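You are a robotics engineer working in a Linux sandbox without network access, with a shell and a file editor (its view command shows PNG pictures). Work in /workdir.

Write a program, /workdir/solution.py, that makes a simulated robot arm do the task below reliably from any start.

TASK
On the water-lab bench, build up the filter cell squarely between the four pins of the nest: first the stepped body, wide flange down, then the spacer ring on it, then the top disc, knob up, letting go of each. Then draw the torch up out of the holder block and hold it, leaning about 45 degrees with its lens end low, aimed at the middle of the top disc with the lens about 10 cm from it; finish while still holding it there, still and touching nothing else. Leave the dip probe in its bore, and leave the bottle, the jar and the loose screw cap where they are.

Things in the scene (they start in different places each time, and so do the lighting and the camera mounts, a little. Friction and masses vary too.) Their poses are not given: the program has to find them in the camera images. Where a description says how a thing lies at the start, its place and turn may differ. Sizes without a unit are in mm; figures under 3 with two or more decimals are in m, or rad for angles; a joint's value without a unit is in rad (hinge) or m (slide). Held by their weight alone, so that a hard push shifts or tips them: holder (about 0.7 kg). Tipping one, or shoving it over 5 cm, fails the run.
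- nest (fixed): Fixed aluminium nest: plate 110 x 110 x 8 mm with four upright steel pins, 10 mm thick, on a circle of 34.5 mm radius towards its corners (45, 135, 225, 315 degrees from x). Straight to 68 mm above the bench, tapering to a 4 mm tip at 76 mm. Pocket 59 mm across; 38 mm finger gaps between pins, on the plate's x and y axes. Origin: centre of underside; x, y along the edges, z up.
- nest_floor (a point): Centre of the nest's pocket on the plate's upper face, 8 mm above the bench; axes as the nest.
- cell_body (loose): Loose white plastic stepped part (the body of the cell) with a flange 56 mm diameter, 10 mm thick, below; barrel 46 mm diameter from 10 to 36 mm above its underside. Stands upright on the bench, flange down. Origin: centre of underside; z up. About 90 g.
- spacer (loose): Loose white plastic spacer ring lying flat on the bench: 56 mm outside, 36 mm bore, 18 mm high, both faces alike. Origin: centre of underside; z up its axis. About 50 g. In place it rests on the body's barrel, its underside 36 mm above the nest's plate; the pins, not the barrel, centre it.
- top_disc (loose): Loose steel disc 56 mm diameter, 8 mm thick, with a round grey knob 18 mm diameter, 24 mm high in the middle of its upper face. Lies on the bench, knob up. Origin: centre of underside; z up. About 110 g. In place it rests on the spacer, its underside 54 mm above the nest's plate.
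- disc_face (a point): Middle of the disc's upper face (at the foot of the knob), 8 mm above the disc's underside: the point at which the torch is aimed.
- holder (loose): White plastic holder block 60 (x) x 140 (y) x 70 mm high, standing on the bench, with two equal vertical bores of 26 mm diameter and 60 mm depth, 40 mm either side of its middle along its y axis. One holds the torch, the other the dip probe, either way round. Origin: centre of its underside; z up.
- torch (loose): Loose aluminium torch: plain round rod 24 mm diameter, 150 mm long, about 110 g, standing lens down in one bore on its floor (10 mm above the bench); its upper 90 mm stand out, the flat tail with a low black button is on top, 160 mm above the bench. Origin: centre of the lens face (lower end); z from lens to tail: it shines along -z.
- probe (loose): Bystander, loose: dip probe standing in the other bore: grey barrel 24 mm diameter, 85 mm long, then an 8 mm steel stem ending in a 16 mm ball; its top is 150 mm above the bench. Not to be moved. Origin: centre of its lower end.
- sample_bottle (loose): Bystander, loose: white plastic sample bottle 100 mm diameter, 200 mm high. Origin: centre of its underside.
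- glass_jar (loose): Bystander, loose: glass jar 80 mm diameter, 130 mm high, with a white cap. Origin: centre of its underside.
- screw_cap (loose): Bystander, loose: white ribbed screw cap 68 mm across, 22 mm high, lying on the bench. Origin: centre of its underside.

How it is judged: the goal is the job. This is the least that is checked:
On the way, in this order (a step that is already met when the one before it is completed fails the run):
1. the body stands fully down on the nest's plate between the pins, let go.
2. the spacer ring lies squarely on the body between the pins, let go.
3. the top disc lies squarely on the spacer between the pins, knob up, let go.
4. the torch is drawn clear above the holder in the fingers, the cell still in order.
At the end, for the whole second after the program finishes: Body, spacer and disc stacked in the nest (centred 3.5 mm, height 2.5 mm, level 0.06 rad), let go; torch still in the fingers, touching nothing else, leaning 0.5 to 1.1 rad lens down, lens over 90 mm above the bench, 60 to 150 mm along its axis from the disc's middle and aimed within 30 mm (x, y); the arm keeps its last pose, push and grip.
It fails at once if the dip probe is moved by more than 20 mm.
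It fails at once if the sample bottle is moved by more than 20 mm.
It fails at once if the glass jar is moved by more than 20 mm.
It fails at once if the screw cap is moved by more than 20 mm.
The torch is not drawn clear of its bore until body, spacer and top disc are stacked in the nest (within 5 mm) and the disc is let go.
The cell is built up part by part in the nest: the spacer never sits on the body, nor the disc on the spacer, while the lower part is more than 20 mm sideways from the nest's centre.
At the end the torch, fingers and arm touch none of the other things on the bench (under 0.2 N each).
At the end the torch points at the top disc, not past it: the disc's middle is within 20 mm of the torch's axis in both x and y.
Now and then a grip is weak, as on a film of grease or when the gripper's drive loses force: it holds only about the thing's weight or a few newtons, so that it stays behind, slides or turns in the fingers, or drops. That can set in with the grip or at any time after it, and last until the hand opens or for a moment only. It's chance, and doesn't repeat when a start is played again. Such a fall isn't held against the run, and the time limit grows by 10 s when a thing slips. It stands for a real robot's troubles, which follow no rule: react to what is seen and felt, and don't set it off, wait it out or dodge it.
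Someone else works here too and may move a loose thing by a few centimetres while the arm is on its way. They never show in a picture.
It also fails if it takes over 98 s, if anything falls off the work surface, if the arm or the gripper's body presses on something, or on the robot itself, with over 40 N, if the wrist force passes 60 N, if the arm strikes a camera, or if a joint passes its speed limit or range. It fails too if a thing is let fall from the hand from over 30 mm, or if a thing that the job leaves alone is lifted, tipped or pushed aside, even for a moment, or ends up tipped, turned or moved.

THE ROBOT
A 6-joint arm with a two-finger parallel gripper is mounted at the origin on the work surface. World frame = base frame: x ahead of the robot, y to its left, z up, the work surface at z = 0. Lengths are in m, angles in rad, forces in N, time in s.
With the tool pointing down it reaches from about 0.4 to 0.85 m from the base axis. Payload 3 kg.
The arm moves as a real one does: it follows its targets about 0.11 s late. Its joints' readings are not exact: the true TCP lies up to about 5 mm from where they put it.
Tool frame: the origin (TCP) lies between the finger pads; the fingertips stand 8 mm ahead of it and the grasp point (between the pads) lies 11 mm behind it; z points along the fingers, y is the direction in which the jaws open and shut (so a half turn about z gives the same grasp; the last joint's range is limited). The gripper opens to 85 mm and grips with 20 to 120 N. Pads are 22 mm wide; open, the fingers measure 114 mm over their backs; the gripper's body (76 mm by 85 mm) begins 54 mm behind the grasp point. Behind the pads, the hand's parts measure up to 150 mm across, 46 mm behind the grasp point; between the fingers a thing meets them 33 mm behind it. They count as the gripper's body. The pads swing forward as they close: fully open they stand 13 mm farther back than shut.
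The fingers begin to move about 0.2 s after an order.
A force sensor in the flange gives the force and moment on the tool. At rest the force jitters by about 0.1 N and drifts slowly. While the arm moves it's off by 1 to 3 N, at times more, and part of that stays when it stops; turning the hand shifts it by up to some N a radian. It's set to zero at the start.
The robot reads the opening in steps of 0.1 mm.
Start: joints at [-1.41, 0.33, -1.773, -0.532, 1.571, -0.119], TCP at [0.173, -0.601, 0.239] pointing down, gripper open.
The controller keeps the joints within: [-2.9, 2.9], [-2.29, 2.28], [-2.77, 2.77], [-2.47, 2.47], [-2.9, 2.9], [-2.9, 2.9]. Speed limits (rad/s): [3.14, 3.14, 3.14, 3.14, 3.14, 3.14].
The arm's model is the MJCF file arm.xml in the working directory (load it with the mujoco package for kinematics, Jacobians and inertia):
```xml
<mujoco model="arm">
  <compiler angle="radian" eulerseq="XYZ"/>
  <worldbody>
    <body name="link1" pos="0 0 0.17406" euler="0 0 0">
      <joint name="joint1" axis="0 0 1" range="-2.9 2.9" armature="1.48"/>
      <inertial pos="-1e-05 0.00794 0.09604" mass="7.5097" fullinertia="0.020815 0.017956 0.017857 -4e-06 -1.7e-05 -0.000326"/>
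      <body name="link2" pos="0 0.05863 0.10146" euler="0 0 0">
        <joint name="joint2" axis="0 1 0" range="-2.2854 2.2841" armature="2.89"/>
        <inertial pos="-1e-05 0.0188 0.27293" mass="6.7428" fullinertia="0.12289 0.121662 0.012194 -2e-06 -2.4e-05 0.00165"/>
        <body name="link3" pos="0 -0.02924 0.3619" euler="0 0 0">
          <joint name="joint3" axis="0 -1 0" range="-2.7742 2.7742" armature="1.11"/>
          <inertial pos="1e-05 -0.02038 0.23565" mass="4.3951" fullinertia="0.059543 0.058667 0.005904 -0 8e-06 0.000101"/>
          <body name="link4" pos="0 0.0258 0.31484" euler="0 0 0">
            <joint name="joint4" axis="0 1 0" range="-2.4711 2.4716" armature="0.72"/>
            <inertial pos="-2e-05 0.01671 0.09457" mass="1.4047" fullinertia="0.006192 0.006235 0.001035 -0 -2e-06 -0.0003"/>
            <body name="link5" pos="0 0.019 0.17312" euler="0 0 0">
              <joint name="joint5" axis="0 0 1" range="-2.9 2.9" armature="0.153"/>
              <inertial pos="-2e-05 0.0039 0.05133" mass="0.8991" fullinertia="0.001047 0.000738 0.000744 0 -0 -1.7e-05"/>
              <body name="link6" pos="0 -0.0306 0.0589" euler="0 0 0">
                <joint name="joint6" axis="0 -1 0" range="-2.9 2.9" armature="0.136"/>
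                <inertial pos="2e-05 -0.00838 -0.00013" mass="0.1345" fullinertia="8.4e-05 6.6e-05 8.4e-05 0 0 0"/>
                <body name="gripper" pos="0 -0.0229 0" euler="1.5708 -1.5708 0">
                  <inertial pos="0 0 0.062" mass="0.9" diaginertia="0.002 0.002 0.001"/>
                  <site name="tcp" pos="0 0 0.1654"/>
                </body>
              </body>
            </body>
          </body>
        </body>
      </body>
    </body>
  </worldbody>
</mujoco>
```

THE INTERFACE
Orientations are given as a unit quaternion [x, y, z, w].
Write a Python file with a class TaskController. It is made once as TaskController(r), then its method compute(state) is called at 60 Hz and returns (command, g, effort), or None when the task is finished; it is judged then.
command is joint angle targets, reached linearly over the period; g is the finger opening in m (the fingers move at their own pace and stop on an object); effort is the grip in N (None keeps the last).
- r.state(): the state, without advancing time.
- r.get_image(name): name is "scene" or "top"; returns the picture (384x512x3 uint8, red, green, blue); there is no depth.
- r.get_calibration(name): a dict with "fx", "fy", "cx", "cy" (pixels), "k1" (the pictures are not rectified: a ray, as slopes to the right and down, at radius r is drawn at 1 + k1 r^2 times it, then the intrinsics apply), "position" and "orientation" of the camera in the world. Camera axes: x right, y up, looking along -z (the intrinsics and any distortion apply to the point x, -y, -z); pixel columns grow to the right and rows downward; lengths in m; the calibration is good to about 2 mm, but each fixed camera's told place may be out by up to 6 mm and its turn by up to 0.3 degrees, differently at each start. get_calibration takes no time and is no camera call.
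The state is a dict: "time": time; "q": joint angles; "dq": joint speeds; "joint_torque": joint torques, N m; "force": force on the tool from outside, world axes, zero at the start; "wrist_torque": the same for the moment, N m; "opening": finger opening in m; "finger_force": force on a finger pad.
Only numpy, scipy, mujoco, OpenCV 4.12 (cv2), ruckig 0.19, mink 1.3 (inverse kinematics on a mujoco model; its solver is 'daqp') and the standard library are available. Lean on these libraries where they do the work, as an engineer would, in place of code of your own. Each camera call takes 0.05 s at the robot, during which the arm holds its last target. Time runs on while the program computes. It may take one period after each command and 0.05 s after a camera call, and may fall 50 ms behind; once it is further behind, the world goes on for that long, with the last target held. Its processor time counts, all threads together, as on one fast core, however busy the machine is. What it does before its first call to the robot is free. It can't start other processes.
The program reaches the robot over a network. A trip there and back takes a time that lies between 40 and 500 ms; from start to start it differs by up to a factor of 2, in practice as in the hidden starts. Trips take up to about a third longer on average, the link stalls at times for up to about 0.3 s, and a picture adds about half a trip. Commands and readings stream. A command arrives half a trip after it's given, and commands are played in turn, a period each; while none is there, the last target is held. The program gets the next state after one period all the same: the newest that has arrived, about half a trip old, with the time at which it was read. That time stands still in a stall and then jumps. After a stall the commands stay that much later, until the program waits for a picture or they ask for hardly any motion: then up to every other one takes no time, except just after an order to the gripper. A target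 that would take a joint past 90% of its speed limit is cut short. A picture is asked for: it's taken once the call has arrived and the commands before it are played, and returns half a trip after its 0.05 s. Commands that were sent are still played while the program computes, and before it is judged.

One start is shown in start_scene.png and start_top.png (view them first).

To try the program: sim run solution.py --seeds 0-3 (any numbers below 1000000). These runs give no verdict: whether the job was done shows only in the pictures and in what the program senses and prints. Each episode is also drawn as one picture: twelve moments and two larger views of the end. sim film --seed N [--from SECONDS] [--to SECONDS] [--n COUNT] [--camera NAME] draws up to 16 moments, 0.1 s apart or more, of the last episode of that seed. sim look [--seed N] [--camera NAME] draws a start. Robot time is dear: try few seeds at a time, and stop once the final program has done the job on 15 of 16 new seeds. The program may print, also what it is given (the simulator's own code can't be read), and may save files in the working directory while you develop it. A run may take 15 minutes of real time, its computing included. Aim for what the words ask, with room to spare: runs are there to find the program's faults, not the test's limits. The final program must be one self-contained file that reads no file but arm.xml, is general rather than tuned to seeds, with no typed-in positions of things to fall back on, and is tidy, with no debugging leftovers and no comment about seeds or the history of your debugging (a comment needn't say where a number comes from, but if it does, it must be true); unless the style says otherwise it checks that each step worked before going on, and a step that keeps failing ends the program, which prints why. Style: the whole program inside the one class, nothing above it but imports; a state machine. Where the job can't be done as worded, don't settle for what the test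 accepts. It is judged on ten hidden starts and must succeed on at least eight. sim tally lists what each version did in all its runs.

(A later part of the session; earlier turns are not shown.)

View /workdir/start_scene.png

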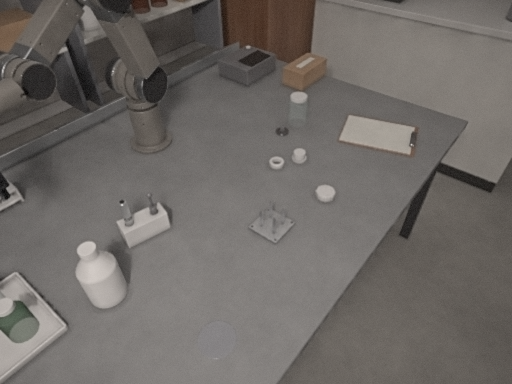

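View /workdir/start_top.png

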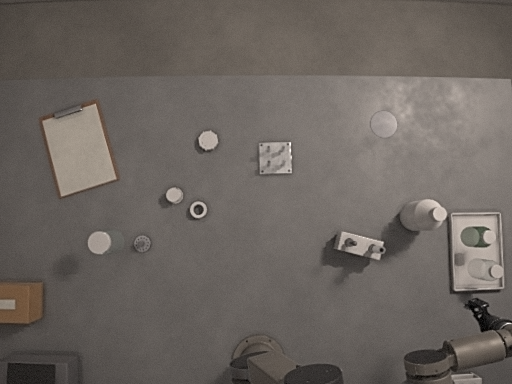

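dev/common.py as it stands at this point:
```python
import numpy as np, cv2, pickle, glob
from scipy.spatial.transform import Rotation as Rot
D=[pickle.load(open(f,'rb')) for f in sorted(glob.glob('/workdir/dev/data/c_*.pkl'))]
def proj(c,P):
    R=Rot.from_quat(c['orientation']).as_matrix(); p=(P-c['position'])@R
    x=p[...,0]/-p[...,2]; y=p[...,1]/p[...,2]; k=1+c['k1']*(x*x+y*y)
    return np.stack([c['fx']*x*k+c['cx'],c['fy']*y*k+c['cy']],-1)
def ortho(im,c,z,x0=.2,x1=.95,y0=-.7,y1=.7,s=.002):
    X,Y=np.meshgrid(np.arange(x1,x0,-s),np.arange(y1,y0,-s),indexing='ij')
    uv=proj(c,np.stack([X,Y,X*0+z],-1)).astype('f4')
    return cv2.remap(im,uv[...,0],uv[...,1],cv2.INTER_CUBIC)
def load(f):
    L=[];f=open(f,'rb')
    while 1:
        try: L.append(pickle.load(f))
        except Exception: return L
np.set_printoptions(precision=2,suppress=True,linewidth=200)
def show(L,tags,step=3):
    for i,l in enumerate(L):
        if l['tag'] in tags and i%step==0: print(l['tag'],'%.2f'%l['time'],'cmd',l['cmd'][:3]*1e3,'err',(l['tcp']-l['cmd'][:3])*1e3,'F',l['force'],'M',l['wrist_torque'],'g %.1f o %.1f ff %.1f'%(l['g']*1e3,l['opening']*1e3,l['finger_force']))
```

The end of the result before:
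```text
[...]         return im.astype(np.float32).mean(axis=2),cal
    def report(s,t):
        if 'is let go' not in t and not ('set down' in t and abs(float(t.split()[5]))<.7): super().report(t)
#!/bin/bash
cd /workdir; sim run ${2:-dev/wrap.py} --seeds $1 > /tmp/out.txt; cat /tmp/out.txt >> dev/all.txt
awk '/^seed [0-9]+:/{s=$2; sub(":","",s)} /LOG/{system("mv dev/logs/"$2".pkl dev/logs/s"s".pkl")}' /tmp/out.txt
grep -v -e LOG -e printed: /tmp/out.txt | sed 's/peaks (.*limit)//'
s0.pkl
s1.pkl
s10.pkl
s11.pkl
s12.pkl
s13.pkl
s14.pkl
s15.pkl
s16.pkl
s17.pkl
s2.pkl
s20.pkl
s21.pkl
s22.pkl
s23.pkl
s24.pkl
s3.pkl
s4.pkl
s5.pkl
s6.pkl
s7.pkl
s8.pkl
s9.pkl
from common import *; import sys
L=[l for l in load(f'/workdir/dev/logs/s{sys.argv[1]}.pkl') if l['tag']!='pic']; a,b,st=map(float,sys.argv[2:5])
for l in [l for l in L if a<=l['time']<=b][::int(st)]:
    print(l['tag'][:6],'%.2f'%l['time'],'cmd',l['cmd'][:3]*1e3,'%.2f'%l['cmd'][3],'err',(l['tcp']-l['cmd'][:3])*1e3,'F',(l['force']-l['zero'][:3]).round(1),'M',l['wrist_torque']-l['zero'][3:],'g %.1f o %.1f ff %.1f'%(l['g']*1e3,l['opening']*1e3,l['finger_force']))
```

```bash
cd /workdir/dev; cat > tg.py <<'E'
from common import *
import glob
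for s in list(range(0,18))+[20,21,22,23,24]:
    A=load(f'/workdir/dev/logs/s{s}.pkl')
    L=[l for l in A if l['tag']!='pic' and l['job']=='torch' and l['tag'] in('grip','draw')]
    if not L: continue
    f0=np.mean([l['force'] for l in L[:6]],axis=0)
    yaw=L[0]['cmd'][3]; R=np.array([[np.cos(yaw),np.sin(yaw)],[-np.sin(yaw),np.cos(yaw)]])
    first=next((l for l in L if l['finger_force']>0.2),None)
    z0=L[0]['cmd'][2]
    held=[l for l in L if l['finger_force']>15 and l['cmd'][2]<z0+0.003]
    inb=[l for l in L if l['finger_force']>15 and l['cmd'][2]<z0+0.06]
    F=lambda ls: np.array([R@(l['force']-f0)[:2] for l in ls])
    print(s,'first touch opening %.1f'%(first['opening']*1e3),'F at grip',F(held).mean(0).round(1) if held else None,'max in bore',np.linalg.norm(F(inb),axis=1).max().round(1))
E
python tg.py
```

```text
0 first touch opening 23.4 F at grip [-0.1 -0. ] max in bore 2.4
1 first touch opening 23.4 F at grip [-0.  0.] max in bore 2.1
2 first touch opening 23.4 F at grip [0. 0.] max in bore 2.9
3 first touch opening 23.4 F at grip [0. 0.] max in bore 2.2
4 first touch opening 23.4 F at grip [ 0. -0.] max in bore 2.4
5 first touch opening 23.4 F at grip [-0. -0.] max in bore 2.6
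6 first touch opening 23.4 F at grip [-0.  0.] max in bore 3.2
7 first touch opening 23.4 F at grip [0. 0.] max in bore 2.8
8 first touch opening 23.4 F at grip [-0. -0.] max in bore 3.3
9 first touch opening 23.4 F at grip [0. 0.] max in bore 2.9
10 first touch opening 23.4 F at grip [-0.  0.] max in bore 1.4
11 first touch opening 23.4 F at grip [-0. -0.] max in bore 2.1
12 first touch opening 23.4 F at grip [-0.1  0.1] max in bore 1.5
13 first touch opening 23.4 F at grip [-0.  0.] max in bore 2.3
14 first touch opening 23.4 F at grip [-0.1  0. ] max in bore 2.3
15 first touch opening 23.4 F at grip [0.1 0.1] max in bore 1.6
16 first touch opening 23.4 F at grip [-0. -0.] max in bore 2.1
17 first touch opening 23.4 F at grip [-0.1 -0. ] max in bore 1.9
21 first touch opening 28.3 F at grip [ 0. -1.] max in bore 5.7
22 first touch opening 28.3 F at grip [-0.2 -0.3] max in bore 3.1
23 first touch opening 23.3 F at grip [ 0.4 -0.5] max in bore 2.8
24 first touch opening 25.7 F at grip [-0.1  0. ] max in bore 2.5
```

```bash
cd /workdir/dev; cat > sh.py <<'E'
from common import *
import cv2, os
os.chdir('/workdir')
exec(open('solution.py').read())
T=TaskController
def shift(a,b,c,z,n):
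    pa=np.log(T.plan_view(a,c,z,(n+12,n+12),0.0005).clip(0)+10); pb=np.log(T.plan_view(b,c,z,(n+12,n+12),0.0005).clip(0)+10)
    f=lambda p:cv2.GaussianBlur(p,(0,0),2)-cv2.GaussianBlur(p,(0,0),10)
    m=cv2.matchTemplate(f(pb),f(pa)[12:-12,12:-12],cv2.TM_CCOEFF_NORMED); _,v,_,l=cv2.minMaxLoc(m)
    return '%4.1f'%(np.hypot(l[0]-12,l[1]-12)*.5) if v>0.75 else '   -'
for s in list(range(0,18))+[21,22,23,24]:
    P=[l for l in load(f'/workdir/dev/logs/s{s}.pkl') if l['tag']=='pic']
    pl=next(p for p in P if p['places'])['places']
    row=f'{s:2d}'
    for cam in ('top','scene'):
        V=[((p['im'].astype(np.float32).mean(2),p['cal']),p) for p in P if p['cam']==cam]
        a=V[0][0]; pre=[v for v,p in V if p['job']=='torch' and p['phase']=='look'][:1]; post=[v for v,p in V if p['phase']=='aim']
        for tag,b in (('pre',pre),('post',post)):
            if b: row+=f' | {cam} {tag} '+' '.join(n[0]+shift(a,b[0],pl[n][:2],z,k) for n,z,k in (('probe',.142,24),('holder',.07,150),('cap',.022,80),('jar',.13,80),('bottle',.2,60)))
    print(row)
E
python sh.py
```

```text
Traceback (most recent call last):
  File "/workdir/dev/sh.py", line 19, in <module>
    if b: row+=f' | {cam} {tag} '+' '.join(n[0]+shift(a,b[0],pl[n][:2],z,k) for n,z,k in (('probe',.142,24),('holder',.07,150),('cap',.022,80),('jar',.13,80),('bottle',.2,60)))
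                                  ~~~~~~~~^^^^^^^^^^^^^^^^^^^^^^^^^^^^^^^^^^^^^^^^^^^^^^^^^^^^^^^^^^^^^^^^^^^^^^^^^^^^^^^^^^^^^^^^^^^^^^^^^^^^^^^^^^^^^^^^^^^^^^^^^^^^^^^^^^^^^^
  File "/workdir/dev/sh.py", line 19, in <genexpr>
    if b: row+=f' | {cam} {tag} '+' '.join(n[0]+shift(a,b[0],pl[n][:2],z,k) for n,z,k in (('probe',.142,24),('holder',.07,150),('cap',.022,80),('jar',.13,80),('bottle',.2,60)))
                                                             ~~^^^
KeyError: 'probe'
```

```bash
cd /workdir/dev; sed -i "s/pl=next(p for p in P if p\['places'\])\['places'\]/pl=next(p for p in P if len(p['places'])>7)['places']; pl.setdefault('probe',2*pl['holder']-pl['torch']) if 'torch' in pl else print(pl.keys())/" sh.py; python sh.py
```

```text
 0 | top pre p 0.5 h 0.0 c 0.0 j 0.0 b 0.5 | top post p 0.0 h   - c 0.0 j 0.0 b   - | scene pre p 0.5 h 0.0 c 0.0 j 0.0 b 0.0 | scene post p 0.0 h 1.1 c 0.0 j 0.0 b 0.0
 1 | top pre p   - h 0.0 c 0.0 j 0.0 b 0.0 | top post p   - h   - c 0.0 j 0.0 b   - | scene pre p 0.5 h 0.0 c 0.0 j 0.0 b 0.5 | scene post p 2.0 h   - c 0.0 j 0.0 b 0.5
 2 | top pre p 0.5 h 0.0 c 0.0 j 0.0 b 0.5 | top post p 1.5 h   - c 0.0 j 0.0 b 0.0 | scene pre p 0.0 h 0.0 c 0.0 j 0.0 b 0.0 | scene post p 2.5 h 2.2 c 0.0 j 0.0 b 0.0
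 3 | top pre p 0.0 h 0.0 c 0.0 j 0.0 b 0.0 | top post p   - h   - c 0.0 j 0.0 b 0.0 | scene pre p 0.0 h 0.0 c 0.0 j 0.0 b 0.0 | scene post p 1.1 h   - c 0.0 j 0.0 b 0.0
 4 | top pre p 0.0 h 0.0 c 0.7 j 0.0 b 1.1 | top post p 3.4 h   - c 0.5 j 0.0 b 1.1 | scene pre p 0.5 h 0.0 c 0.7 j 0.0 b 1.1 | scene post p 2.5 h   - c 0.5 j 0.0 b 1.1
 5 | top pre p 1.0 h 0.0 c 0.0 j 0.0 b 0.0 | top post p 1.4 h   - c 0.0 j 0.0 b 0.0 | scene pre p 0.7 h 0.0 c 0.0 j 0.0 b 0.0 | scene post p 2.2 h   - c 0.0 j 0.0 b 0.0
 6 | top pre p 0.7 h 0.0 c 0.0 j 0.0 b 0.0 | top post p   - h   - c 0.0 j 0.0 b 0.0 | scene pre p 1.4 h 0.0 c 0.0 j 0.0 b 0.5 | scene post p 2.7 h   - c 0.0 j 0.0 b 0.5
 7 | top pre p 0.0 h 0.0 c 0.0 j 0.0 b 0.5 | top post p 1.6 h   - c 0.0 j 0.0 b   - | scene pre p 0.7 h 0.0 c 0.0 j 0.0 b 0.0 | scene post p 1.0 h   - c 0.0 j 0.0 b 0.0
 8 | top pre p 0.0 h 0.0 c 0.0 j 0.5 b 0.0 | top post p   - h   - c 0.0 j 0.0 b 0.0 | scene pre p 0.5 h 0.0 c 0.0 j 0.7 b 0.0 | scene post p 4.0 h   - c 0.5 j 0.0 b 0.0
 9 | top pre p   - h 0.0 c 0.0 j 0.0 b 0.0 | top post p 2.5 h   - c 0.0 j 0.0 b 0.0 | scene pre p 0.7 h 0.0 c 0.0 j 0.0 b 0.0 | scene post p 2.0 h 2.5 c 0.0 j 0.0 b 0.0
10 | top pre p 0.5 h 0.0 c 0.0 j 0.0 b 0.0 | top post p 1.0 h   - c 0.0 j 0.0 b 0.0 | scene pre p 0.7 h 0.0 c 0.0 j 0.0 b 0.5 | scene post p 1.8 h 1.1 c 0.0 j 0.0 b 0.0
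11 | top pre p 1.1 h 0.0 c 0.0 j 0.0 b 0.5 | top post p 1.8 h   - c 0.0 j 0.0 b   - | scene pre p   - h   - c 0.0 j 0.0 b   - | scene post p   - h   - c 0.0 j 0.0 b   -
12 | top pre p 0.0 h 0.0 c 0.0 j 0.0 b 0.0 | top post p 2.1 h   - c 0.0 j 0.0 b 0.5 | scene pre p 0.5 h 0.0 c 0.0 j 0.0 b 0.0 | scene post p 1.0 h   - c 0.0 j 0.0 b 0.0
13 | top pre p 1.1 h 0.0 c 0.0 j 0.0 b 0.0 | top post p 1.8 h   - c 0.0 j 0.0 b 0.0 | scene pre p 2.1 h 0.0 c 0.0 j 0.0 b 0.0 | scene post p   - h   - c 0.0 j 0.0 b 0.0
14 | top pre p 0.0 h 0.0 c 0.0 j 0.0 b 0.0 | top post p 1.1 h   - c 0.0 j 0.0 b   - | scene pre p 0.0 h 0.0 c 0.0 j 0.0 b 0.0 | scene post p 1.1 h 0.7 c 0.0 j 0.0 b 0.0
15 | top pre p 0.0 h 0.0 c 0.0 j 0.0 b 0.0 | top post p   - h   - c 0.0 j 0.0 b 0.0 | scene pre p 0.0 h 0.0 c 0.0 j 0.0 b 0.0 | scene post p   - h   - c 0.0 j 0.0 b 0.0
16 | top pre p 0.0 h 0.0 c 0.0 j 0.0 b 0.0 | top post p   - h   - c 0.0 j 0.0 b 0.0 | scene pre p 0.0 h 0.0 c 0.0 j 0.5 b 0.7 | scene post p 4.6 h   - c 0.0 j 0.7 b 0.7
17 | top pre p   - h 0.0 c 0.0 j 0.0 b 0.0 | top post p   - h   - c 0.0 j 0.0 b 0.0 | scene pre p 2.9 h 0.0 c 0.0 j 0.0 b 0.0 | scene post p 1.6 h 1.5 c 0.0 j 0.5 b 0.5
21 | top pre p 0.0 h 0.0 c 0.0 j 0.0 b 0.0 | top post p 2.0 h   - c 0.0 j 0.0 b   - | scene pre p 0.7 h 0.0 c 0.0 j 0.0 b 0.0
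22 | top pre p 0.0 h 0.0 c 0.0 j 0.0 b 0.0 | top post p 1.5 h   - c 0.0 j 0.0 b   - | scene pre p 0.0 h 0.0 c 0.0 j 0.0 b 0.0
23 | top pre p 0.0 h 0.0 c 0.0 j 0.0 b 0.0 | top post p 0.5 h   - c 0.0 j 0.0 b 0.0 | scene pre p 0.7 h 0.0 c 0.0 j 0.0 b 0.0
24 | top pre p   - h 0.0 c 0.0 j 0.0 b 0.0 | top post p   - h   - c 0.0 j 0.0 b 0.5 | scene pre p   - h 0.0 c 0.0 j 0.0 b 0.0
```

```bash
cd /workdir/dev; cat > tg2.py <<'E'
from common import *
import matplotlib; matplotlib.use('Agg'); import matplotlib.pyplot as plt
fig,ax=plt.subplots(4,2,figsize=(14,11))
for a,s in zip(ax.ravel(),(0,2,4,8,9,12,16,23)):
    L=[l for l in load(f'/workdir/dev/logs/s{s}.pkl') if l['tag']!='pic' and l['job']=='torch' and l['tag'] in('grip','draw')]
    f0=np.mean([l['force'] for l in L[:6]],axis=0)
    yaw=L[0]['cmd'][3]; R=np.array([[np.cos(yaw),np.sin(yaw)],[-np.sin(yaw),np.cos(yaw)]])
    t=[l['time'] for l in L]; F=np.array([np.r_[R@(l['force']-f0)[:2],(l['force']-f0)[2]] for l in L])
    a.plot(t,F); a.plot(t,[l['opening']*100 for l in L],'k'); a.plot(t,[(l['tcp'][2]-.132)*50 for l in L],'k:'); a.set_ylim(-6,6); a.set_title(s); a.grid()
ax[0,0].legend(['along pads','jaw dir','z','opening cm','lift/2cm'])
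plt.tight_layout(); plt.savefig('tg.png',dpi=80)
E
python tg2.py
```

View /workdir/dev/tg.png

```text
Traceback (most recent call last):
  File "/workdir/dev/tg2.py", line 2, in <module>
    import matplotlib; matplotlib.use('Agg'); import matplotlib.pyplot as plt
    ^^^^^^^^^^^^^^^^^
ModuleNotFoundError: No module named 'matplotlib'
```

```text
The path /workdir/dev/tg.png does not exist. Please provide a valid path.
```

```bash
cd /workdir/dev; cat > tg2.py <<'E'
from common import *
for s in (2,8,9,16):
    L=[l for l in load(f'/workdir/dev/logs/s{s}.pkl') if l['tag']!='pic' and l['job']=='torch' and l['tag'] in('grip','draw')]
    f0=np.mean([l['force'] for l in L[:6]],axis=0)
    yaw=L[0]['cmd'][3]; R=np.array([[np.cos(yaw),np.sin(yaw)],[-np.sin(yaw),np.cos(yaw)]])
    print('seed',s)
    for i,l in enumerate(L):
        if l['opening']<0.034 and l['tcp'][2]<0.21 and (i%8==0 or 0.0235<l['opening'] or l['finger_force']<20):
            print(' %.2f o %.1f ff %4.1f z %.1f'%(l['time'],l['opening']*1e3,l['finger_force'],l['tcp'][2]*1e3),np.r_[R@(l['force']-f0)[:2],(l['force']-f0)[2]].round(1), (R@(l['tcp']-l['cmd'][:3])[:2]*1e3).round(1))
E
python tg2.py
```

```text
seed 2
 63.17 o 23.4 ff 20.3 z 132.1 [-0.1  0.  -0.2] [-0.2 -0. ]
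 63.31 o 23.4 ff 20.3 z 132.1 [ 0.  -0.3 -0.2] [-0.2 -0. ]
 63.42 o 23.4 ff 20.3 z 132.1 [0.2 0.1 0. ] [-0.2 -0. ]
 63.58 o 23.4 ff 20.6 z 134.0 [-0.4 -1.6 -2.2] [0.5 2.1]
 63.70 o 23.4 ff 20.2 z 140.8 [ 0.2 -0.5 -1.5] [1.1 2.5]
 63.81 o 23.4 ff 20.0 z 148.1 [-0.7  1.5 -2.1] [0.8 1.4]
 63.82 o 23.4 ff 20.0 z 148.6 [-0.8  1.1 -2.6] [0.8 1.4]
 63.83 o 23.4 ff 20.0 z 149.7 [-0.3  0.9 -2.1] [0.8 1.3]
 63.86 o 23.4 ff 20.0 z 151.2 [-0.5  1.2 -2.3] [0.8 1.1]
 63.87 o 23.4 ff 20.0 z 151.7 [ 0.1  1.3 -1.9] [0.8 1.1]
 63.88 o 23.4 ff 20.0 z 152.7 [ 0.1  1.4 -1.8] [0.7 1. ]
 63.91 o 23.4 ff 20.0 z 154.1 [ 0.   1.5 -2.1] [0.7 0.9]
 63.92 o 23.4 ff 20.0 z 155.1 [ 0.4  0.8 -1.9] [0.7 0.8]
 63.93 o 23.4 ff 20.0 z 155.6 [ 0.2  0.7 -2.2] [0.7 0.7]
 63.95 o 23.4 ff 20.0 z 156.5 [-0.2  1.  -1.7] [0.6 0.7]
 63.96 o 23.4 ff 20.0 z 157.0 [-0.3  1.1 -2. ] [0.6 0.6]
 63.98 o 23.4 ff 20.0 z 158.4 [ 0.1  1.5 -2. ] [0.6 0.6]
 64.00 o 23.4 ff 20.0 z 159.4 [-0.1  1.  -2.2] [0.6 0.5]
 64.03 o 23.4 ff 20.0 z 160.7 [-0.3  0.3 -2.2] [0.6 0.4]
 64.03 o 23.4 ff 20.0 z 161.2 [-0.4  0.6 -2.2] [0.6 0.4]
 64.05 o 23.4 ff 20.0 z 162.1 [-0.   1.3 -2.1] [0.5 0.4]
 64.07 o 23.4 ff 20.0 z 163.0 [-0.6  1.2 -1.7] [0.5 0.3]
 64.08 o 23.4 ff 20.0 z 163.9 [-0.7  1.5 -1.8] [0.5 0.3]
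 64.09 o 23.4 ff 20.0 z 164.3 [-0.9  1.  -2.1] [0.5 0.3]
 64.11 o 23.4 ff 19.9 z 165.2 [-0.3  1.  -2.3] [0.5 0.2]
 64.13 o 23.4 ff 19.9 z 166.5 [ 0.1  1.3 -2. ] [0.5 0.2]
 64.15 o 23.4 ff 19.9 z 167.4 [-0.3  0.9 -2.1] [0.5 0.2]
 64.15 o 23.4 ff 19.9 z 167.4 [-0.3  0.9 -2.1] [0.5 0.2]
 64.17 o 23.4 ff 19.9 z 168.3 [-0.1  1.6 -2.2] [0.5 0.2]
 64.20 o 23.4 ff 19.9 z 170.0 [ 0.   1.4 -2.1] [0.5 0.1]
 64.21 o 23.4 ff 19.9 z 170.4 [ 0.1  1.5 -2.2] [0.5 0.1]
 64.22 o 23.4 ff 19.9 z 171.3 [-0.1  1.4 -2.1] [0.5 0.1]
 64.25 o 23.4 ff 19.9 z 172.6 [ 0.1  0.9 -2.3] [0.5 0.1]
 64.28 o 23.4 ff 19.9 z 173.8 [ 0.3  0.6 -2. ] [0.5 0.1]
 64.29 o 23.4 ff 19.9 z 174.7 [ 0.4  1.1 -2.3] [0.5 0.1]
 64.31 o 23.4 ff 19.9 z 175.5 [ 0.6  0.9 -2.3] [0.5 0. ]
 64.33 o 23.4 ff 19.9 z 176.4 [ 0.6  0.8 -2.8] [0.5 0. ]
 64.34 o 23.4 ff 19.9 z 177.2 [ 0.5  1.3 -2.5] [0.5 0. ]
 64.35 o 23.4 ff 19.9 z 177.7 [-0.2  1.9 -2.4] [0.5 0. ]
 64.37 o 23.4 ff 19.9 z 178.5 [-0.   0.7 -2.1] [0.5 0. ]
 64.38 o 23.4 ff 19.9 z 179.3 [-0.7  0.8 -2.1] [0.4 0. ]
 64.40 o 23.4 ff 19.9 z 180.2 [-0.2  0.9 -1.6] [0.4 0. ]
 64.42 o 23.4 ff 19.9 z 181.0 [-0.2  1.1 -2.5] [ 0.4 -0. ]
 64.42 o 23.4 ff 19.9 z 181.5 [-0.1  1.3 -2.1] [ 0.4 -0. ]
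 64.44 o 23.4 ff 19.9 z 182.3 [-0.1  0.9 -2. ] [ 0.4 -0. ]
 64.47 o 23.4 ff 19.9 z 183.6 [-0.7  0.3 -2. ] [ 0.4 -0. ]
 64.49 o 23.4 ff 19.9 z 184.8 [-0.   1.  -2.3] [ 0.4 -0. ]
 64.51 o 23.4 ff 19.9 z 185.7 [ 0.1  0.  -2.1] [ 0.4 -0. ]
 64.53 o 23.4 ff 19.9 z 186.5 [-0.4  1.4 -2.2] [ 0.4 -0. ]
 64.54 o 23.4 ff 19.9 z 187.3 [-0.6  1.4 -2.1] [ 0.4 -0. ]
 64.54 o 23.4 ff 19.9 z 187.3 [-0.6  1.4 -2.1] [ 0.4 -0. ]
 64.55 o 23.4 ff 19.9 z 187.8 [-0.1  1.4 -2.8] [ 0.4 -0. ]
 64.59 o 23.4 ff 19.9 z 189.9 [ 0.2  1.  -2. ] [ 0.4 -0. ]
 64.61 o 23.4 ff 19.9 z 190.7 [ 0.4  1.  -1.8] [ 0.4 -0.1]
 64.62 o 23.4 ff 19.9 z 191.5 [ 0.7  0.7 -1.7] [ 0.4 -0.1]
 64.63 o 23.4 ff 20.0 z 192.0 [ 0.7  0.8 -1.8] [ 0.4 -0.1]
 64.77 o 23.4 ff 20.2 z 196.8 [-0.3  0.2 -0.6] [ 0.4 -0.3]
 64.90 o 23.4 ff 20.2 z 199.3 [ 0.1 -0.  -2.7] [0.5 0.1]
seed 8
 57.38 o 23.4 ff 19.7 z 132.1 [ 0.   0.1 -0. ] [0.2 0. ]
 57.38 o 23.4 ff 19.7 z 132.1 [ 0.   0.1 -0. ] [0.2 0. ]
 57.40 o 23.4 ff 19.7 z 132.1 [-0.2 -0.   0.1] [0.2 0. ]
 57.42 o 23.4 ff 19.7 z 132.1 [ 0.2 -0.1 -0.2] [0.2 0. ]
 57.43 o 23.4 ff 19.7 z 132.1 [-0.1  0.1  0.2] [0.2 0. ]
 57.45 o 23.4 ff 19.7 z 132.1 [ 0.1 -0.1  0. ] [0.2 0. ]
 57.48 o 23.4 ff 19.7 z 132.1 [-0.2 -0.1  0.4] [0.2 0. ]
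 57.48 o 23.4 ff 19.7 z 132.1 [-0.1 -0.1  0. ] [0.2 0. ]
 57.50 o 23.4 ff 19.7 z 132.1 [-0.1 -0.2  0.1] [0.2 0. ]
 57.51 o 23.4 ff 19.7 z 132.1 [-0.2 -0.1 -0.2] [0.2 0. ]
 57.52 o 23.4 ff 19.7 z 132.1 [0.2 0.  0.3] [0.2 0. ]
 57.55 o 23.4 ff 19.7 z 132.1 [-0.1 -0.   0.1] [0.2 0. ]
 57.58 o 23.4 ff 19.7 z 132.1 [-0.   0.   0.3] [0.2 0. ]
 57.59 o 23.4 ff 19.7 z 132.1 [-0.1 -0.  -0.1] [0.2 0. ]
 57.60 o 23.4 ff 19.7 z 132.1 [-0.1  0.1  0.1] [0.2 0. ]
 57.62 o 23.4 ff 19.7 z 132.1 [ 0.  -0.   0.1] [0.2 0. ]
 57.64 o 23.4 ff 19.7 z 132.1 [ 0.4 -0.4 -1.3] [0.1 0. ]
 57.66 o 23.4 ff 19.9 z 132.2 [ 0.1 -1.7 -1.3] [0.1 0.1]
 57.77 o 23.4 ff 20.0 z 134.7 [ 0.  -0.4 -0.8] [-0.9  2.4]
 57.78 o 23.4 ff 20.0 z 135.3 [ 0.5 -0.9 -1.7] [-1.   2.7]
 57.81 o 23.4 ff 19.8 z 136.5 [-0.6  0.3 -2.2] [-1.1  3. ]
 57.83 o 23.4 ff 19.7 z 137.5 [ 0.  -0.2 -1.6] [-1.1  2.9]
 57.84 o 23.4 ff 19.6 z 138.6 [ 0.4  0.5 -2.3] [-1.   2.8]
 57.86 o 23.4 ff 19.6 z 139.8 [ 0.5  0.4 -1.6] [-1.   2.7]
 57.87 o 23.4 ff 19.6 z 140.3 [ 0.4 -0.1 -1.1] [-0.9  2.6]
 57.88 o 23.4 ff 19.6 z 141.5 [ 0.4 -0.1 -0.5] [-0.8  2.4]
 57.89 o 23.4 ff 19.6 z 142.1 [-0.1  0.1 -0.9] [-0.8  2.3]
 57.92 o 23.4 ff 19.6 z 143.9 [-0.2  0.4 -1. ] [-0.7  2. ]
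 57.93 o 23.4 ff 19.6 z 145.0 [ 0.2  0.7 -1.4] [-0.6  1.8]
 57.95 o 23.4 ff 19.6 z 146.1 [-0.5  0.3 -1.5] [-0.5  1.7]
 57.97 o 23.4 ff 19.6 z 147.2 [-0.1  0.5 -0.8] [-0.5  1.5]
 57.98 o 23.4 ff 19.6 z 148.3 [-0.   1.  -1.2] [-0.4  1.4]
 58.00 o 23.4 ff 19.6 z 149.3 [-0.3  1.3 -1.4] [-0.4  1.3]
 58.02 o 23.4 ff 19.6 z 150.3 [ 0.3  0.9 -1. ] [-0.4  1.2]
 58.04 o 23.4 ff 19.6 z 151.8 [-0.4  1.4 -1.7] [-0.3  1.1]
 58.06 o 23.4 ff 19.6 z 152.7 [-0.8  1.7 -1.1] [-0.3  1.1]
 58.07 o 23.4 ff 19.6 z 153.2 [-0.4  1.9 -1.4] [-0.3  1.1]
 58.08 o 23.4 ff 19.6 z 154.1 [-0.2  1.8 -2. ] [-0.3  1. ]
 58.10 o 23.4 ff 19.6 z 155.0 [-0.4  1.9 -1.4] [-0.3  1. ]
 58.12 o 23.4 ff 19.6 z 156.4 [-0.5  2.8 -1.8] [-0.2  0.9]
 58.13 o 23.4 ff 19.6 z 156.9 [-0.2  3.1 -1.3] [-0.2  0.9]
 58.15 o 23.4 ff 19.6 z 157.8 [-0.5  2.6 -1.2] [-0.2  0.8]
 58.17 o 23.4 ff 19.6 z 159.2 [-0.3  2.5 -1.5] [-0.1  0.7]
 58.19 o 23.4 ff 19.6 z 160.0 [-0.3  2.8 -1.8] [-0.1  0.6]
 58.19 o 23.4 ff 19.6 z 160.0 [-0.3  2.8 -1.8] [-0.1  0.6]
 58.21 o 23.4 ff 19.6 z 160.9 [-0.1  3.2 -1.9] [-0.1  0.6]
 58.23 o 23.4 ff 19.6 z 162.2 [-0.2  2.6 -2. ] [-0.1  0.5]
 58.26 o 23.4 ff 19.6 z 163.4 [-0.4  2.2 -2.6] [-0.   0.5]
 58.27 o 23.4 ff 19.6 z 163.9 [-0.2  2.2 -2.4] [-0.   0.5]
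 58.28 o 23.4 ff 19.6 z 164.7 [-0.5  1.7 -2.4] [-0.   0.4]
 58.30 o 23.4 ff 19.6 z 165.6 [-0.4  1.8 -2.5] [-0.   0.4]
 58.32 o 23.4 ff 19.6 z 166.5 [-1.1  1.8 -2.2] [0.  0.4]
 58.33 o 23.4 ff 19.6 z 167.3 [-0.7  1.6 -2.1] [0.  0.4]
 58.35 o 23.4 ff 19.6 z 168.2 [-0.7  2.2 -2. ] [0.  0.3]
 58.37 o 23.4 ff 19.6 z 169.1 [-0.4  3.  -1.8] [0.  0.3]
 58.39 o 23.4 ff 19.6 z 170.4 [-0.6  3.  -1.8] [0.  0.3]
 58.39 o 23.4 ff 19.6 z 170.4 [-0.6  3.  -1.8] [0.  0.3]
 58.41 o 23.4 ff 19.6 z 171.3 [-0.8  2.7 -0.9] [0.1 0.3]
 58.44 o 23.4 ff 19.6 z 173.0 [ 0.   3.2 -1.3] [0.1 0.2]
 58.45 o 23.4 ff 19.6 z 173.4 [-0.5  2.7 -0.7] [0.1 0.2]
 58.48 o 23.4 ff 19.6 z 174.7 [-0.3  2.6 -1.4] [0.1 0.2]
 58.48 o 23.4 ff 19.6 z 175.1 [-0.1  2.6 -1.4] [0.1 0.2]
 58.50 o 23.4 ff 19.6 z 176.0 [-0.   3.1 -1.4] [0.1 0.2]
 58.52 o 23.4 ff 19.6 z 176.8 [-0.2  3.3 -1.7] [0.1 0.2]
 58.53 o 23.4 ff 19.6 z 177.7 [-0.4  2.8 -1.9] [0.1 0.2]
 58.54 o 23.4 ff 19.6 z 178.1 [-0.6  2.5 -1.6] [0.1 0.2]
 58.58 o 23.4 ff 19.6 z 179.8 [-0.3  3.1 -1.6] [0.1 0.1]
 58.58 o 23.4 ff 19.6 z 179.8 [-0.3  3.1 -1.6] [0.1 0.1]
 58.59 o 23.4 ff 19.6 z 180.6 [-0.8  2.7 -2.2] [0.1 0.1]
 58.62 o 23.4 ff 19.6 z 182.3 [-0.8  3.  -1.9] [0.1 0.1]
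 58.64 o 23.4 ff 19.6 z 183.1 [ 0.   2.1 -1.9] [0.1 0.1]
 58.66 o 23.4 ff 19.6 z 184.0 [-0.2  2.4 -2.2] [0.1 0.1]
 58.67 o 23.4 ff 19.6 z 184.4 [-0.1  2.6 -2. ] [0.1 0.1]
 58.68 o 23.4 ff 19.6 z 185.2 [-0.3  1.9 -1.9] [0.1 0.1]
 58.69 o 23.4 ff 19.6 z 185.7 [-0.2  2.3 -1.7] [0.1 0.1]
 58.72 o 23.4 ff 19.6 z 186.9 [-0.7  2.2 -1.6] [0.1 0.1]
 58.74 o 23.4 ff 19.6 z 188.2 [ 0.3  2.6 -1.6] [0.1 0.1]
 58.76 o 23.4 ff 19.6 z 189.0 [ 0.2  2.1 -1.4] [0. 0.]
 58.77 o 23.4 ff 19.6 z 189.8 [ 0.6  1.8 -1.2] [-0.1 -0. ]
 58.78 o 23.4 ff 19.6 z 190.3 [ 0.6  1.7 -1.5] [-0.1 -0. ]
 58.80 o 23.4 ff 19.6 z 191.1 [-0.2  1.9 -1.3] [-0.2 -0.1]
 58.81 o 23.4 ff 19.7 z 191.5 [-0.2  2.5 -1.6] [-0.2 -0.1]
 58.83 o 23.4 ff 20.3 z 192.8 [ 0.   0.4 -1.3] [-0.3 -0.2]
 58.98 o 23.4 ff 20.3 z 197.2 [ 1.   0.5 -0.8] [-0.3 -0.4]
 59.10 o 23.4 ff 20.3 z 200.5 [ 0.5  0.4 -2.8] [-0.4 -0.1]
seed 9
 53.03 o 23.4 ff 19.6 z 132.1 [-0.1  0.1 -0.1] [ 0.  -0.1]
 53.05 o 23.4 ff 19.6 z 132.1 [-0.1 -0.1 -0.1] [ 0.  -0.1]
 53.06 o 23.4 ff 19.6 z 132.1 [ 0. -0.  0.] [ 0.  -0.1]
 53.08 o 23.4 ff 19.6 z 132.1 [-0.  -0.   0.2] [ 0.  -0.1]
 53.10 o 23.4 ff 19.6 z 132.1 [ 0.1 -0.1  0. ] [ 0.  -0.1]
 53.11 o 23.4 ff 19.6 z 132.1 [ 0.1  0.1 -0. ] [ 0.  -0.1]
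 53.12 o 23.4 ff 19.6 z 132.1 [ 0.2  0.2 -0.1] [ 0.  -0.1]
 53.14 o 23.4 ff 19.6 z 132.1 [0.  0.2 0.1] [ 0.  -0.1]
 53.17 o 23.4 ff 19.6 z 132.1 [ 0.1 -0.  -0. ] [ 0.  -0.1]
 53.17 o 23.4 ff 19.6 z 132.1 [-0.2 -0.2 -0.2] [ 0.  -0.1]
 53.19 o 23.4 ff 19.6 z 132.1 [-0.1 -0.1 -0.4] [ 0.  -0.1]
 53.22 o 23.4 ff 19.6 z 132.1 [ 0.1 -0.1 -0.1] [ 0.  -0.1]
 53.23 o 23.4 ff 19.6 z 132.1 [0.2 0.1 0.1] [ 0.  -0.1]
 53.25 o 23.4 ff 19.6 z 132.1 [ 0.3 -0.2 -0.3] [ 0.  -0.1]
 53.27 o 23.4 ff 19.6 z 132.1 [ 0.2 -0.2  0. ] [ 0.  -0.1]
 53.28 o 23.4 ff 19.6 z 132.1 [ 0.2 -0.2 -0.2] [ 0.  -0.1]
 53.30 o 23.4 ff 19.6 z 132.1 [ 0.2 -0.4 -0.1] [ 0.  -0.1]
 53.31 o 23.4 ff 19.6 z 132.1 [-0.  -0.7 -1.4] [ 0. -0.]
 53.38 o 23.4 ff 20.0 z 133.1 [ 0.1 -0.9 -2.9] [-0.7  1.3]
 53.40 o 23.4 ff 20.0 z 133.5 [ 0.3 -0.8 -2.4] [-0.9  1.6]
 53.42 o 23.4 ff 19.9 z 134.1 [ 0.4 -0.2 -2.4] [-1.   1.9]
 53.42 o 23.4 ff 19.9 z 134.1 [ 0.4 -0.2 -2.4] [-1.   1.9]
 53.43 o 23.4 ff 19.9 z 134.7 [ 0.2 -0.7 -2.3] [-1.2  2.2]
 53.46 o 23.4 ff 19.9 z 135.8 [-0.2 -0.  -2.7] [-1.4  2.6]
 53.48 o 23.4 ff 19.8 z 136.6 [ 0.4 -0.4 -3. ] [-1.5  2.7]
 53.49 o 23.4 ff 19.7 z 137.6 [-0.2  0.1 -3.1] [-1.4  2.7]
 53.51 o 23.4 ff 19.6 z 138.7 [-0.1  0.8 -2.7] [-1.4  2.6]
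 53.52 o 23.4 ff 19.6 z 139.9 [ 0.2  1.1 -2.6] [-1.3  2.5]
 53.54 o 23.4 ff 19.6 z 141.1 [-0.1  1.  -2.5] [-1.2  2.3]
 53.56 o 23.4 ff 19.6 z 142.3 [-0.3  1.6 -2.5] [-1.1  2.1]
 53.58 o 23.4 ff 19.6 z 143.5 [-0.   1.3 -2.2] [-1.   1.9]
 53.60 o 23.4 ff 19.6 z 145.3 [ 0.2  0.4 -1.7] [-0.9  1.7]
 53.62 o 23.4 ff 19.6 z 146.4 [ 0.2  0.7 -1.7] [-0.8  1.5]
 53.63 o 23.4 ff 19.6 z 147.5 [-0.1  0.5 -2.1] [-0.7  1.4]
 53.65 o 23.4 ff 19.6 z 148.6 [ 0.1  1.1 -2.2] [-0.7  1.3]
 53.67 o 23.4 ff 19.6 z 149.6 [ 0.5  0.8 -2.4] [-0.6  1.2]
 53.68 o 23.4 ff 19.6 z 150.7 [-0.2  1.4 -2.5] [-0.6  1.1]
 53.69 o 23.4 ff 19.6 z 151.2 [ 0.   1.6 -2.5] [-0.6  1. ]
 53.71 o 23.4 ff 19.6 z 152.1 [-0.2  1.2 -2.5] [-0.5  1. ]
 53.73 o 23.4 ff 19.6 z 153.1 [-0.5  1.9 -2.7] [-0.5  0.9]
 53.74 o 23.4 ff 19.6 z 154.0 [-0.7  2.  -2. ] [-0.5  0.9]
 53.77 o 23.4 ff 19.6 z 155.4 [ 0.2  2.3 -2.5] [-0.4  0.9]
 53.78 o 23.4 ff 19.6 z 156.3 [ 0.2  2.1 -1.9] [-0.4  0.8]
 53.80 o 23.4 ff 19.6 z 157.3 [-0.6  2.4 -2.1] [-0.4  0.7]
 53.82 o 23.4 ff 19.6 z 158.2 [-0.2  2.  -2.1] [-0.4  0.7]
 53.83 o 23.4 ff 19.6 z 158.7 [-0.1  2.2 -2. ] [-0.3  0.7]
 53.83 o 23.4 ff 19.6 z 159.2 [ 0.3  2.4 -1.9] [-0.3  0.6]
 53.85 o 23.4 ff 19.6 z 160.1 [-0.2  2.6 -1.4] [-0.3  0.6]
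 53.88 o 23.4 ff 19.6 z 161.5 [-0.8  2.1 -1.7] [-0.3  0.5]
 53.90 o 23.4 ff 19.6 z 162.9 [-0.6  2.4 -0.9] [-0.2  0.4]
 53.92 o 23.4 ff 19.6 z 163.8 [-0.9  2.1 -1.8] [-0.2  0.4]
 53.92 o 23.4 ff 19.6 z 164.2 [-1.1  1.6 -1.6] [-0.2  0.4]
 53.94 o 23.4 ff 19.6 z 165.1 [-0.8  1.6 -1.7] [-0.2  0.4]
 53.96 o 23.4 ff 19.6 z 166.0 [-0.1  2.3 -2.2] [-0.2  0.3]
 53.98 o 23.4 ff 19.6 z 166.9 [ 0.2  2.5 -2.6] [-0.1  0.3]
 54.00 o 23.4 ff 19.6 z 168.2 [-0.   1.6 -2.6] [-0.1  0.3]
 54.01 o 23.4 ff 19.6 z 168.6 [-0.2  1.6 -2.4] [-0.1  0.2]
 54.02 o 23.4 ff 19.6 z 169.5 [ 0.3  1.5 -2.2] [-0.1  0.2]
 54.04 o 23.4 ff 19.6 z 170.4 [-0.1  1.3 -2.1] [-0.1  0.2]
 54.06 o 23.4 ff 19.6 z 171.2 [-0.1  1.5 -2. ] [-0.1  0.2]
 54.07 o 23.4 ff 19.6 z 171.7 [-0.2  2.2 -1.7] [-0.1  0.2]
 54.09 o 23.4 ff 19.6 z 172.9 [-1.1  2.2 -1.7] [-0.1  0.2]
 54.11 o 23.4 ff 19.6 z 173.8 [-0.6  2.4 -1.6] [-0.1  0.1]
 54.13 o 23.4 ff 19.6 z 175.1 [-0.6  2.4 -1.8] [-0.1  0.1]
 54.14 o 23.4 ff 19.6 z 175.5 [-0.7  2.8 -2.1] [-0.   0.1]
 54.16 o 23.4 ff 19.6 z 176.4 [-0.4  2.  -2.1] [-0.   0.1]
 54.17 o 23.4 ff 19.6 z 176.8 [-0.3  2.2 -1.9] [-0.   0.1]
 54.18 o 23.4 ff 19.6 z 177.6 [-0.4  2.9 -2.4] [-0.   0.1]
 54.22 o 23.4 ff 19.6 z 179.3 [-0.1  2.3 -2.5] [-0.   0.1]
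 54.23 o 23.4 ff 19.6 z 180.2 [-0.6  2.7 -1.5] [-0.   0.1]
 54.24 o 23.4 ff 19.6 z 180.6 [-0.8  2.3 -2. ] [-0.   0.1]
 54.27 o 23.4 ff 19.6 z 181.9 [-0.5  2.2 -2.6] [-0.   0.1]
 54.28 o 23.4 ff 19.6 z 182.7 [-0.4  2.2 -2.3] [-0.   0.1]
 54.29 o 23.4 ff 19.6 z 183.1 [-0.5  2.  -2.5] [-0.   0.1]
 54.31 o 23.4 ff 19.6 z 184.0 [-0.2  2.  -1.6] [-0.   0.1]
 54.33 o 23.4 ff 19.6 z 185.2 [ 0.   3.1 -2.2] [-0.   0.1]
 54.35 o 23.4 ff 19.6 z 186.1 [ 0.1  2.8 -2.5] [-0.  0.]
 54.37 o 23.4 ff 19.6 z 186.9 [ 0.   2.  -2.4] [-0.  0.]
 54.38 o 23.4 ff 19.6 z 187.7 [ 0.1  2.3 -1.8] [-0.  0.]
 54.40 o 23.4 ff 19.6 z 188.6 [-0.2  2.4 -1.8] [0. 0.]
 54.42 o 23.4 ff 19.6 z 189.4 [-0.5  2.4 -1.9] [0. 0.]
 54.43 o 23.4 ff 19.6 z 190.3 [-0.6  2.3 -1.4] [0. 0.]
 54.45 o 23.4 ff 19.7 z 191.1 [-0.1  1.9 -1.7] [0. 0.]
 54.47 o 23.4 ff 19.8 z 192.0 [-0.2  1.6 -1.8] [0. 0.]
 54.50 o 23.4 ff 20.3 z 193.7 [ 0.5  0.1 -1.2] [ 0.1 -0.1]
 54.62 o 23.4 ff 20.3 z 197.2 [-0.3  1.  -1.1] [ 0.1 -0.2]
 54.77 o 23.4 ff 20.3 z 201.0 [-0.5  0.9 -3.6] [-0.1  0.2]
seed 16
 55.25 o 23.4 ff 20.0 z 137.6 [-0.4  0.1 -0.1] [1.3 1.2]
 55.26 o 23.4 ff 20.0 z 137.7 [ 0.3  0.1 -0.1] [1.2 1.1]
 55.27 o 23.4 ff 20.0 z 137.8 [ 0.1 -0.4 -0. ] [1.2 1.1]
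 55.28 o 23.4 ff 20.0 z 138.0 [-0.   0.1 -0.2] [1.1 1. ]
 55.31 o 23.4 ff 20.0 z 138.2 [-0.1  0.   0.2] [1.  0.8]
 55.33 o 23.4 ff 20.0 z 138.4 [0.1 0.  0.2] [0.9 0.8]
 55.34 o 23.4 ff 20.0 z 138.5 [-0.3 -0.1 -0.1] [0.8 0.7]
 55.36 o 23.4 ff 20.0 z 138.7 [ 0.3 -0.2  0.1] [0.8 0.6]
 55.38 o 23.4 ff 19.8 z 138.8 [-0.4  0.4  0.1] [0.7 0.5]
 55.39 o 23.4 ff 19.7 z 138.9 [-0.3  0.4  0.2] [0.7 0.5]
 55.41 o 23.4 ff 19.7 z 139.0 [-0.4  0.6  0.1] [0.7 0.5]
 55.43 o 23.4 ff 19.6 z 139.2 [-0.5  0.7 -0.4] [0.6 0.5]
 55.45 o 23.4 ff 19.6 z 139.5 [-0.4  0.9 -0.2] [0.6 0.4]
 55.47 o 23.4 ff 19.6 z 139.8 [-0.9  0.6 -0.4] [0.6 0.4]
 55.48 o 23.4 ff 19.6 z 140.2 [-0.8  0.3 -0.6] [0.6 0.4]
 55.50 o 23.4 ff 19.6 z 140.8 [-0.3  0.6 -0. ] [0.6 0.4]
 55.52 o 23.4 ff 19.6 z 141.4 [-0.   1.2 -0.4] [0.5 0.4]
 55.53 o 23.4 ff 19.6 z 142.1 [ 0.2  0.7 -0.3] [0.5 0.3]
 55.54 o 23.4 ff 19.6 z 142.5 [ 0.3  0.9 -0.4] [0.5 0.3]
 55.56 o 23.4 ff 19.6 z 143.2 [-0.   0.5 -0.6] [0.4 0.2]
 55.58 o 23.4 ff 19.6 z 144.0 [ 0.   0.8 -0.1] [0.4 0.2]
 55.60 o 23.4 ff 19.6 z 145.1 [-0.7  1.3 -0.3] [0.4 0.2]
 55.61 o 23.4 ff 19.6 z 145.5 [-0.2  1.3 -0.8] [0.4 0.2]
 55.63 o 23.4 ff 19.6 z 146.7 [-0.2  1.1 -0.5] [0.4 0.1]
 55.65 o 23.4 ff 19.6 z 147.6 [0.1 0.8 0.1] [0.3 0.1]
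 55.67 o 23.4 ff 19.6 z 148.4 [-0.4  0.9  0.1] [0.3 0.1]
 55.67 o 23.4 ff 19.6 z 148.8 [ 0.1  1.2 -0.2] [0.3 0.1]
 55.70 o 23.4 ff 19.6 z 150.1 [ 0.6  1.1 -0.1] [0.3 0.1]
 55.71 o 23.4 ff 19.6 z 150.5 [ 0.8  0.7 -0.1] [0.3 0. ]
 55.73 o 23.4 ff 19.6 z 151.4 [ 0.3  1.2 -0.2] [0.3 0. ]
 55.74 o 23.4 ff 19.6 z 152.3 [ 0.6  1.3 -0.4] [0.3 0. ]
 55.76 o 23.4 ff 19.6 z 153.1 [ 0.2  1.6 -0.6] [ 0.2 -0. ]
 55.77 o 23.4 ff 19.6 z 154.0 [ 0.2  0.8 -0.3] [ 0.2 -0. ]
 55.80 o 23.4 ff 19.6 z 155.2 [-0.1  1.3 -0.2] [ 0.2 -0. ]
 55.81 o 23.4 ff 19.6 z 155.7 [0.3 1.2 0.6] [ 0.2 -0. ]
 55.83 o 23.4 ff 19.6 z 156.5 [-0.2  1.4  0.5] [ 0.2 -0. ]
 55.84 o 23.4 ff 19.6 z 157.4 [-0.   1.7  0.2] [ 0.2 -0. ]
 55.86 o 23.4 ff 19.6 z 158.2 [-0.1  1.3  0.8] [ 0.2 -0.1]
 55.88 o 23.4 ff 19.6 z 159.0 [-0.2  0.6  0.4] [ 0.2 -0.1]
 55.89 o 23.4 ff 19.6 z 159.9 [-0.1  1.6 -0.1] [ 0.2 -0.1]
 55.91 o 23.4 ff 19.6 z 160.7 [ 0.2  1.5 -0.7] [ 0.2 -0.1]
 55.93 o 23.4 ff 19.6 z 162.0 [-0.5  1.8 -0.4] [ 0.2 -0.1]
 55.94 o 23.4 ff 19.6 z 162.4 [-0.3  1.3 -0.1] [ 0.2 -0.1]
 55.96 o 23.4 ff 19.6 z 163.2 [-0.2  1.5 -0.6] [ 0.2 -0.1]
 55.98 o 23.4 ff 19.6 z 164.5 [ 0.   0.8 -0.7] [ 0.2 -0.1]
 56.00 o 23.4 ff 19.6 z 165.3 [ 0.2  1.5 -0.4] [ 0.2 -0.1]
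 56.02 o 23.4 ff 19.6 z 166.2 [ 0.   1.9 -0.2] [ 0.2 -0.1]
 56.03 o 23.4 ff 19.6 z 167.0 [ 0.8  1.9 -0. ] [ 0.2 -0.1]
 56.05 o 23.4 ff 19.6 z 167.9 [-0.   1.4  0. ] [ 0.2 -0.1]
 56.06 o 23.4 ff 19.6 z 168.3 [ 0.3  1.9 -0.5] [ 0.2 -0.1]
 56.08 o 23.4 ff 19.6 z 169.1 [ 0.2  1.6 -0.3] [ 0.2 -0.1]
 56.09 o 23.4 ff 19.6 z 169.9 [-0.   1.9 -0.3] [ 0.2 -0.1]
 56.12 o 23.4 ff 19.6 z 171.2 [ 0.3  1.5 -0.5] [ 0.2 -0.1]
 56.12 o 23.4 ff 19.6 z 171.6 [ 0.7  0.8 -0.6] [ 0.1 -0.1]
 56.14 o 23.4 ff 19.7 z 172.5 [ 0.7  1.1 -0.8] [ 0.1 -0. ]
 56.16 o 23.4 ff 19.7 z 173.3 [0.1 1.1 0.1] [0. 0.]
 56.17 o 23.4 ff 19.7 z 174.1 [0.3 1.2 0.2] [-0.  0.]
 56.19 o 23.4 ff 19.7 z 175.0 [ 0.4  1.4 -0.7] [-0.  0.]
 56.21 o 23.4 ff 19.7 z 175.8 [ 0.1  1.4 -0. ] [-0.  0.]
 56.23 o 23.4 ff 19.7 z 176.7 [0.5 0.8 0.2] [-0.  0.]
 56.25 o 23.4 ff 19.7 z 177.9 [ 0.5  0.8 -0.4] [-0.  0.]
 56.26 o 23.4 ff 19.7 z 178.3 [ 0.5  1.1 -0.6] [-0.  0.]
 56.27 o 23.4 ff 19.7 z 179.2 [0.1 1.2 0. ] [-0.  0.]
 56.30 o 23.4 ff 19.7 z 180.4 [-0.3  1.3  0.4] [-0.  0.]
 56.31 o 23.4 ff 19.7 z 180.8 [-0.5  1.5  0.2] [-0.  0.]
 56.33 o 23.4 ff 19.7 z 181.7 [-0.1  0.6 -0.3] [-0.  0.]
 56.34 o 23.4 ff 19.7 z 182.5 [ 0.2  0.5 -0.1] [-0.  0.]
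 56.36 o 23.4 ff 19.7 z 183.3 [ 0.5  0.6 -0.2] [-0.  0.]
 56.38 o 23.4 ff 19.7 z 184.2 [ 0.3  1.1 -0.7] [-0.  0.]
 56.40 o 23.4 ff 19.7 z 185.4 [ 0.3  0.7 -0.7] [-0.  0.]
 56.41 o 23.4 ff 19.7 z 185.8 [ 0.7  0.5 -0.9] [-0.  0.]
 56.42 o 23.4 ff 19.7 z 186.7 [ 0.3  0.7 -0.7] [-0.  0.]
 56.43 o 23.4 ff 19.7 z 187.1 [ 0.3  1.3 -0.6] [-0.  0.]
 56.45 o 23.4 ff 19.7 z 187.9 [ 0.5  1.2 -0.6] [-0.  0.]
 56.48 o 23.4 ff 19.7 z 189.2 [ 0.4  0.5 -0.5] [-0.  0.]
 56.49 o 23.4 ff 19.7 z 190.0 [0.5 0.8 0.2] [-0.  0.]
 56.51 o 23.4 ff 19.7 z 190.8 [0.  0.8 0.5] [-0.  0.]
 56.52 o 23.4 ff 19.8 z 191.7 [-0.3  0.5  0.4] [-0.  0.]
 56.58 o 23.4 ff 20.2 z 194.1 [-0.3 -0.   0.5] [-0.1 -0.1]
 56.71 o 23.4 ff 20.2 z 197.2 [-0.5 -0.1  0.2] [-0.1 -0.1]
 56.85 o 23.4 ff 20.2 z 204.4 [-0.1  0.2 -1.5] [-0.3  0.5]
```

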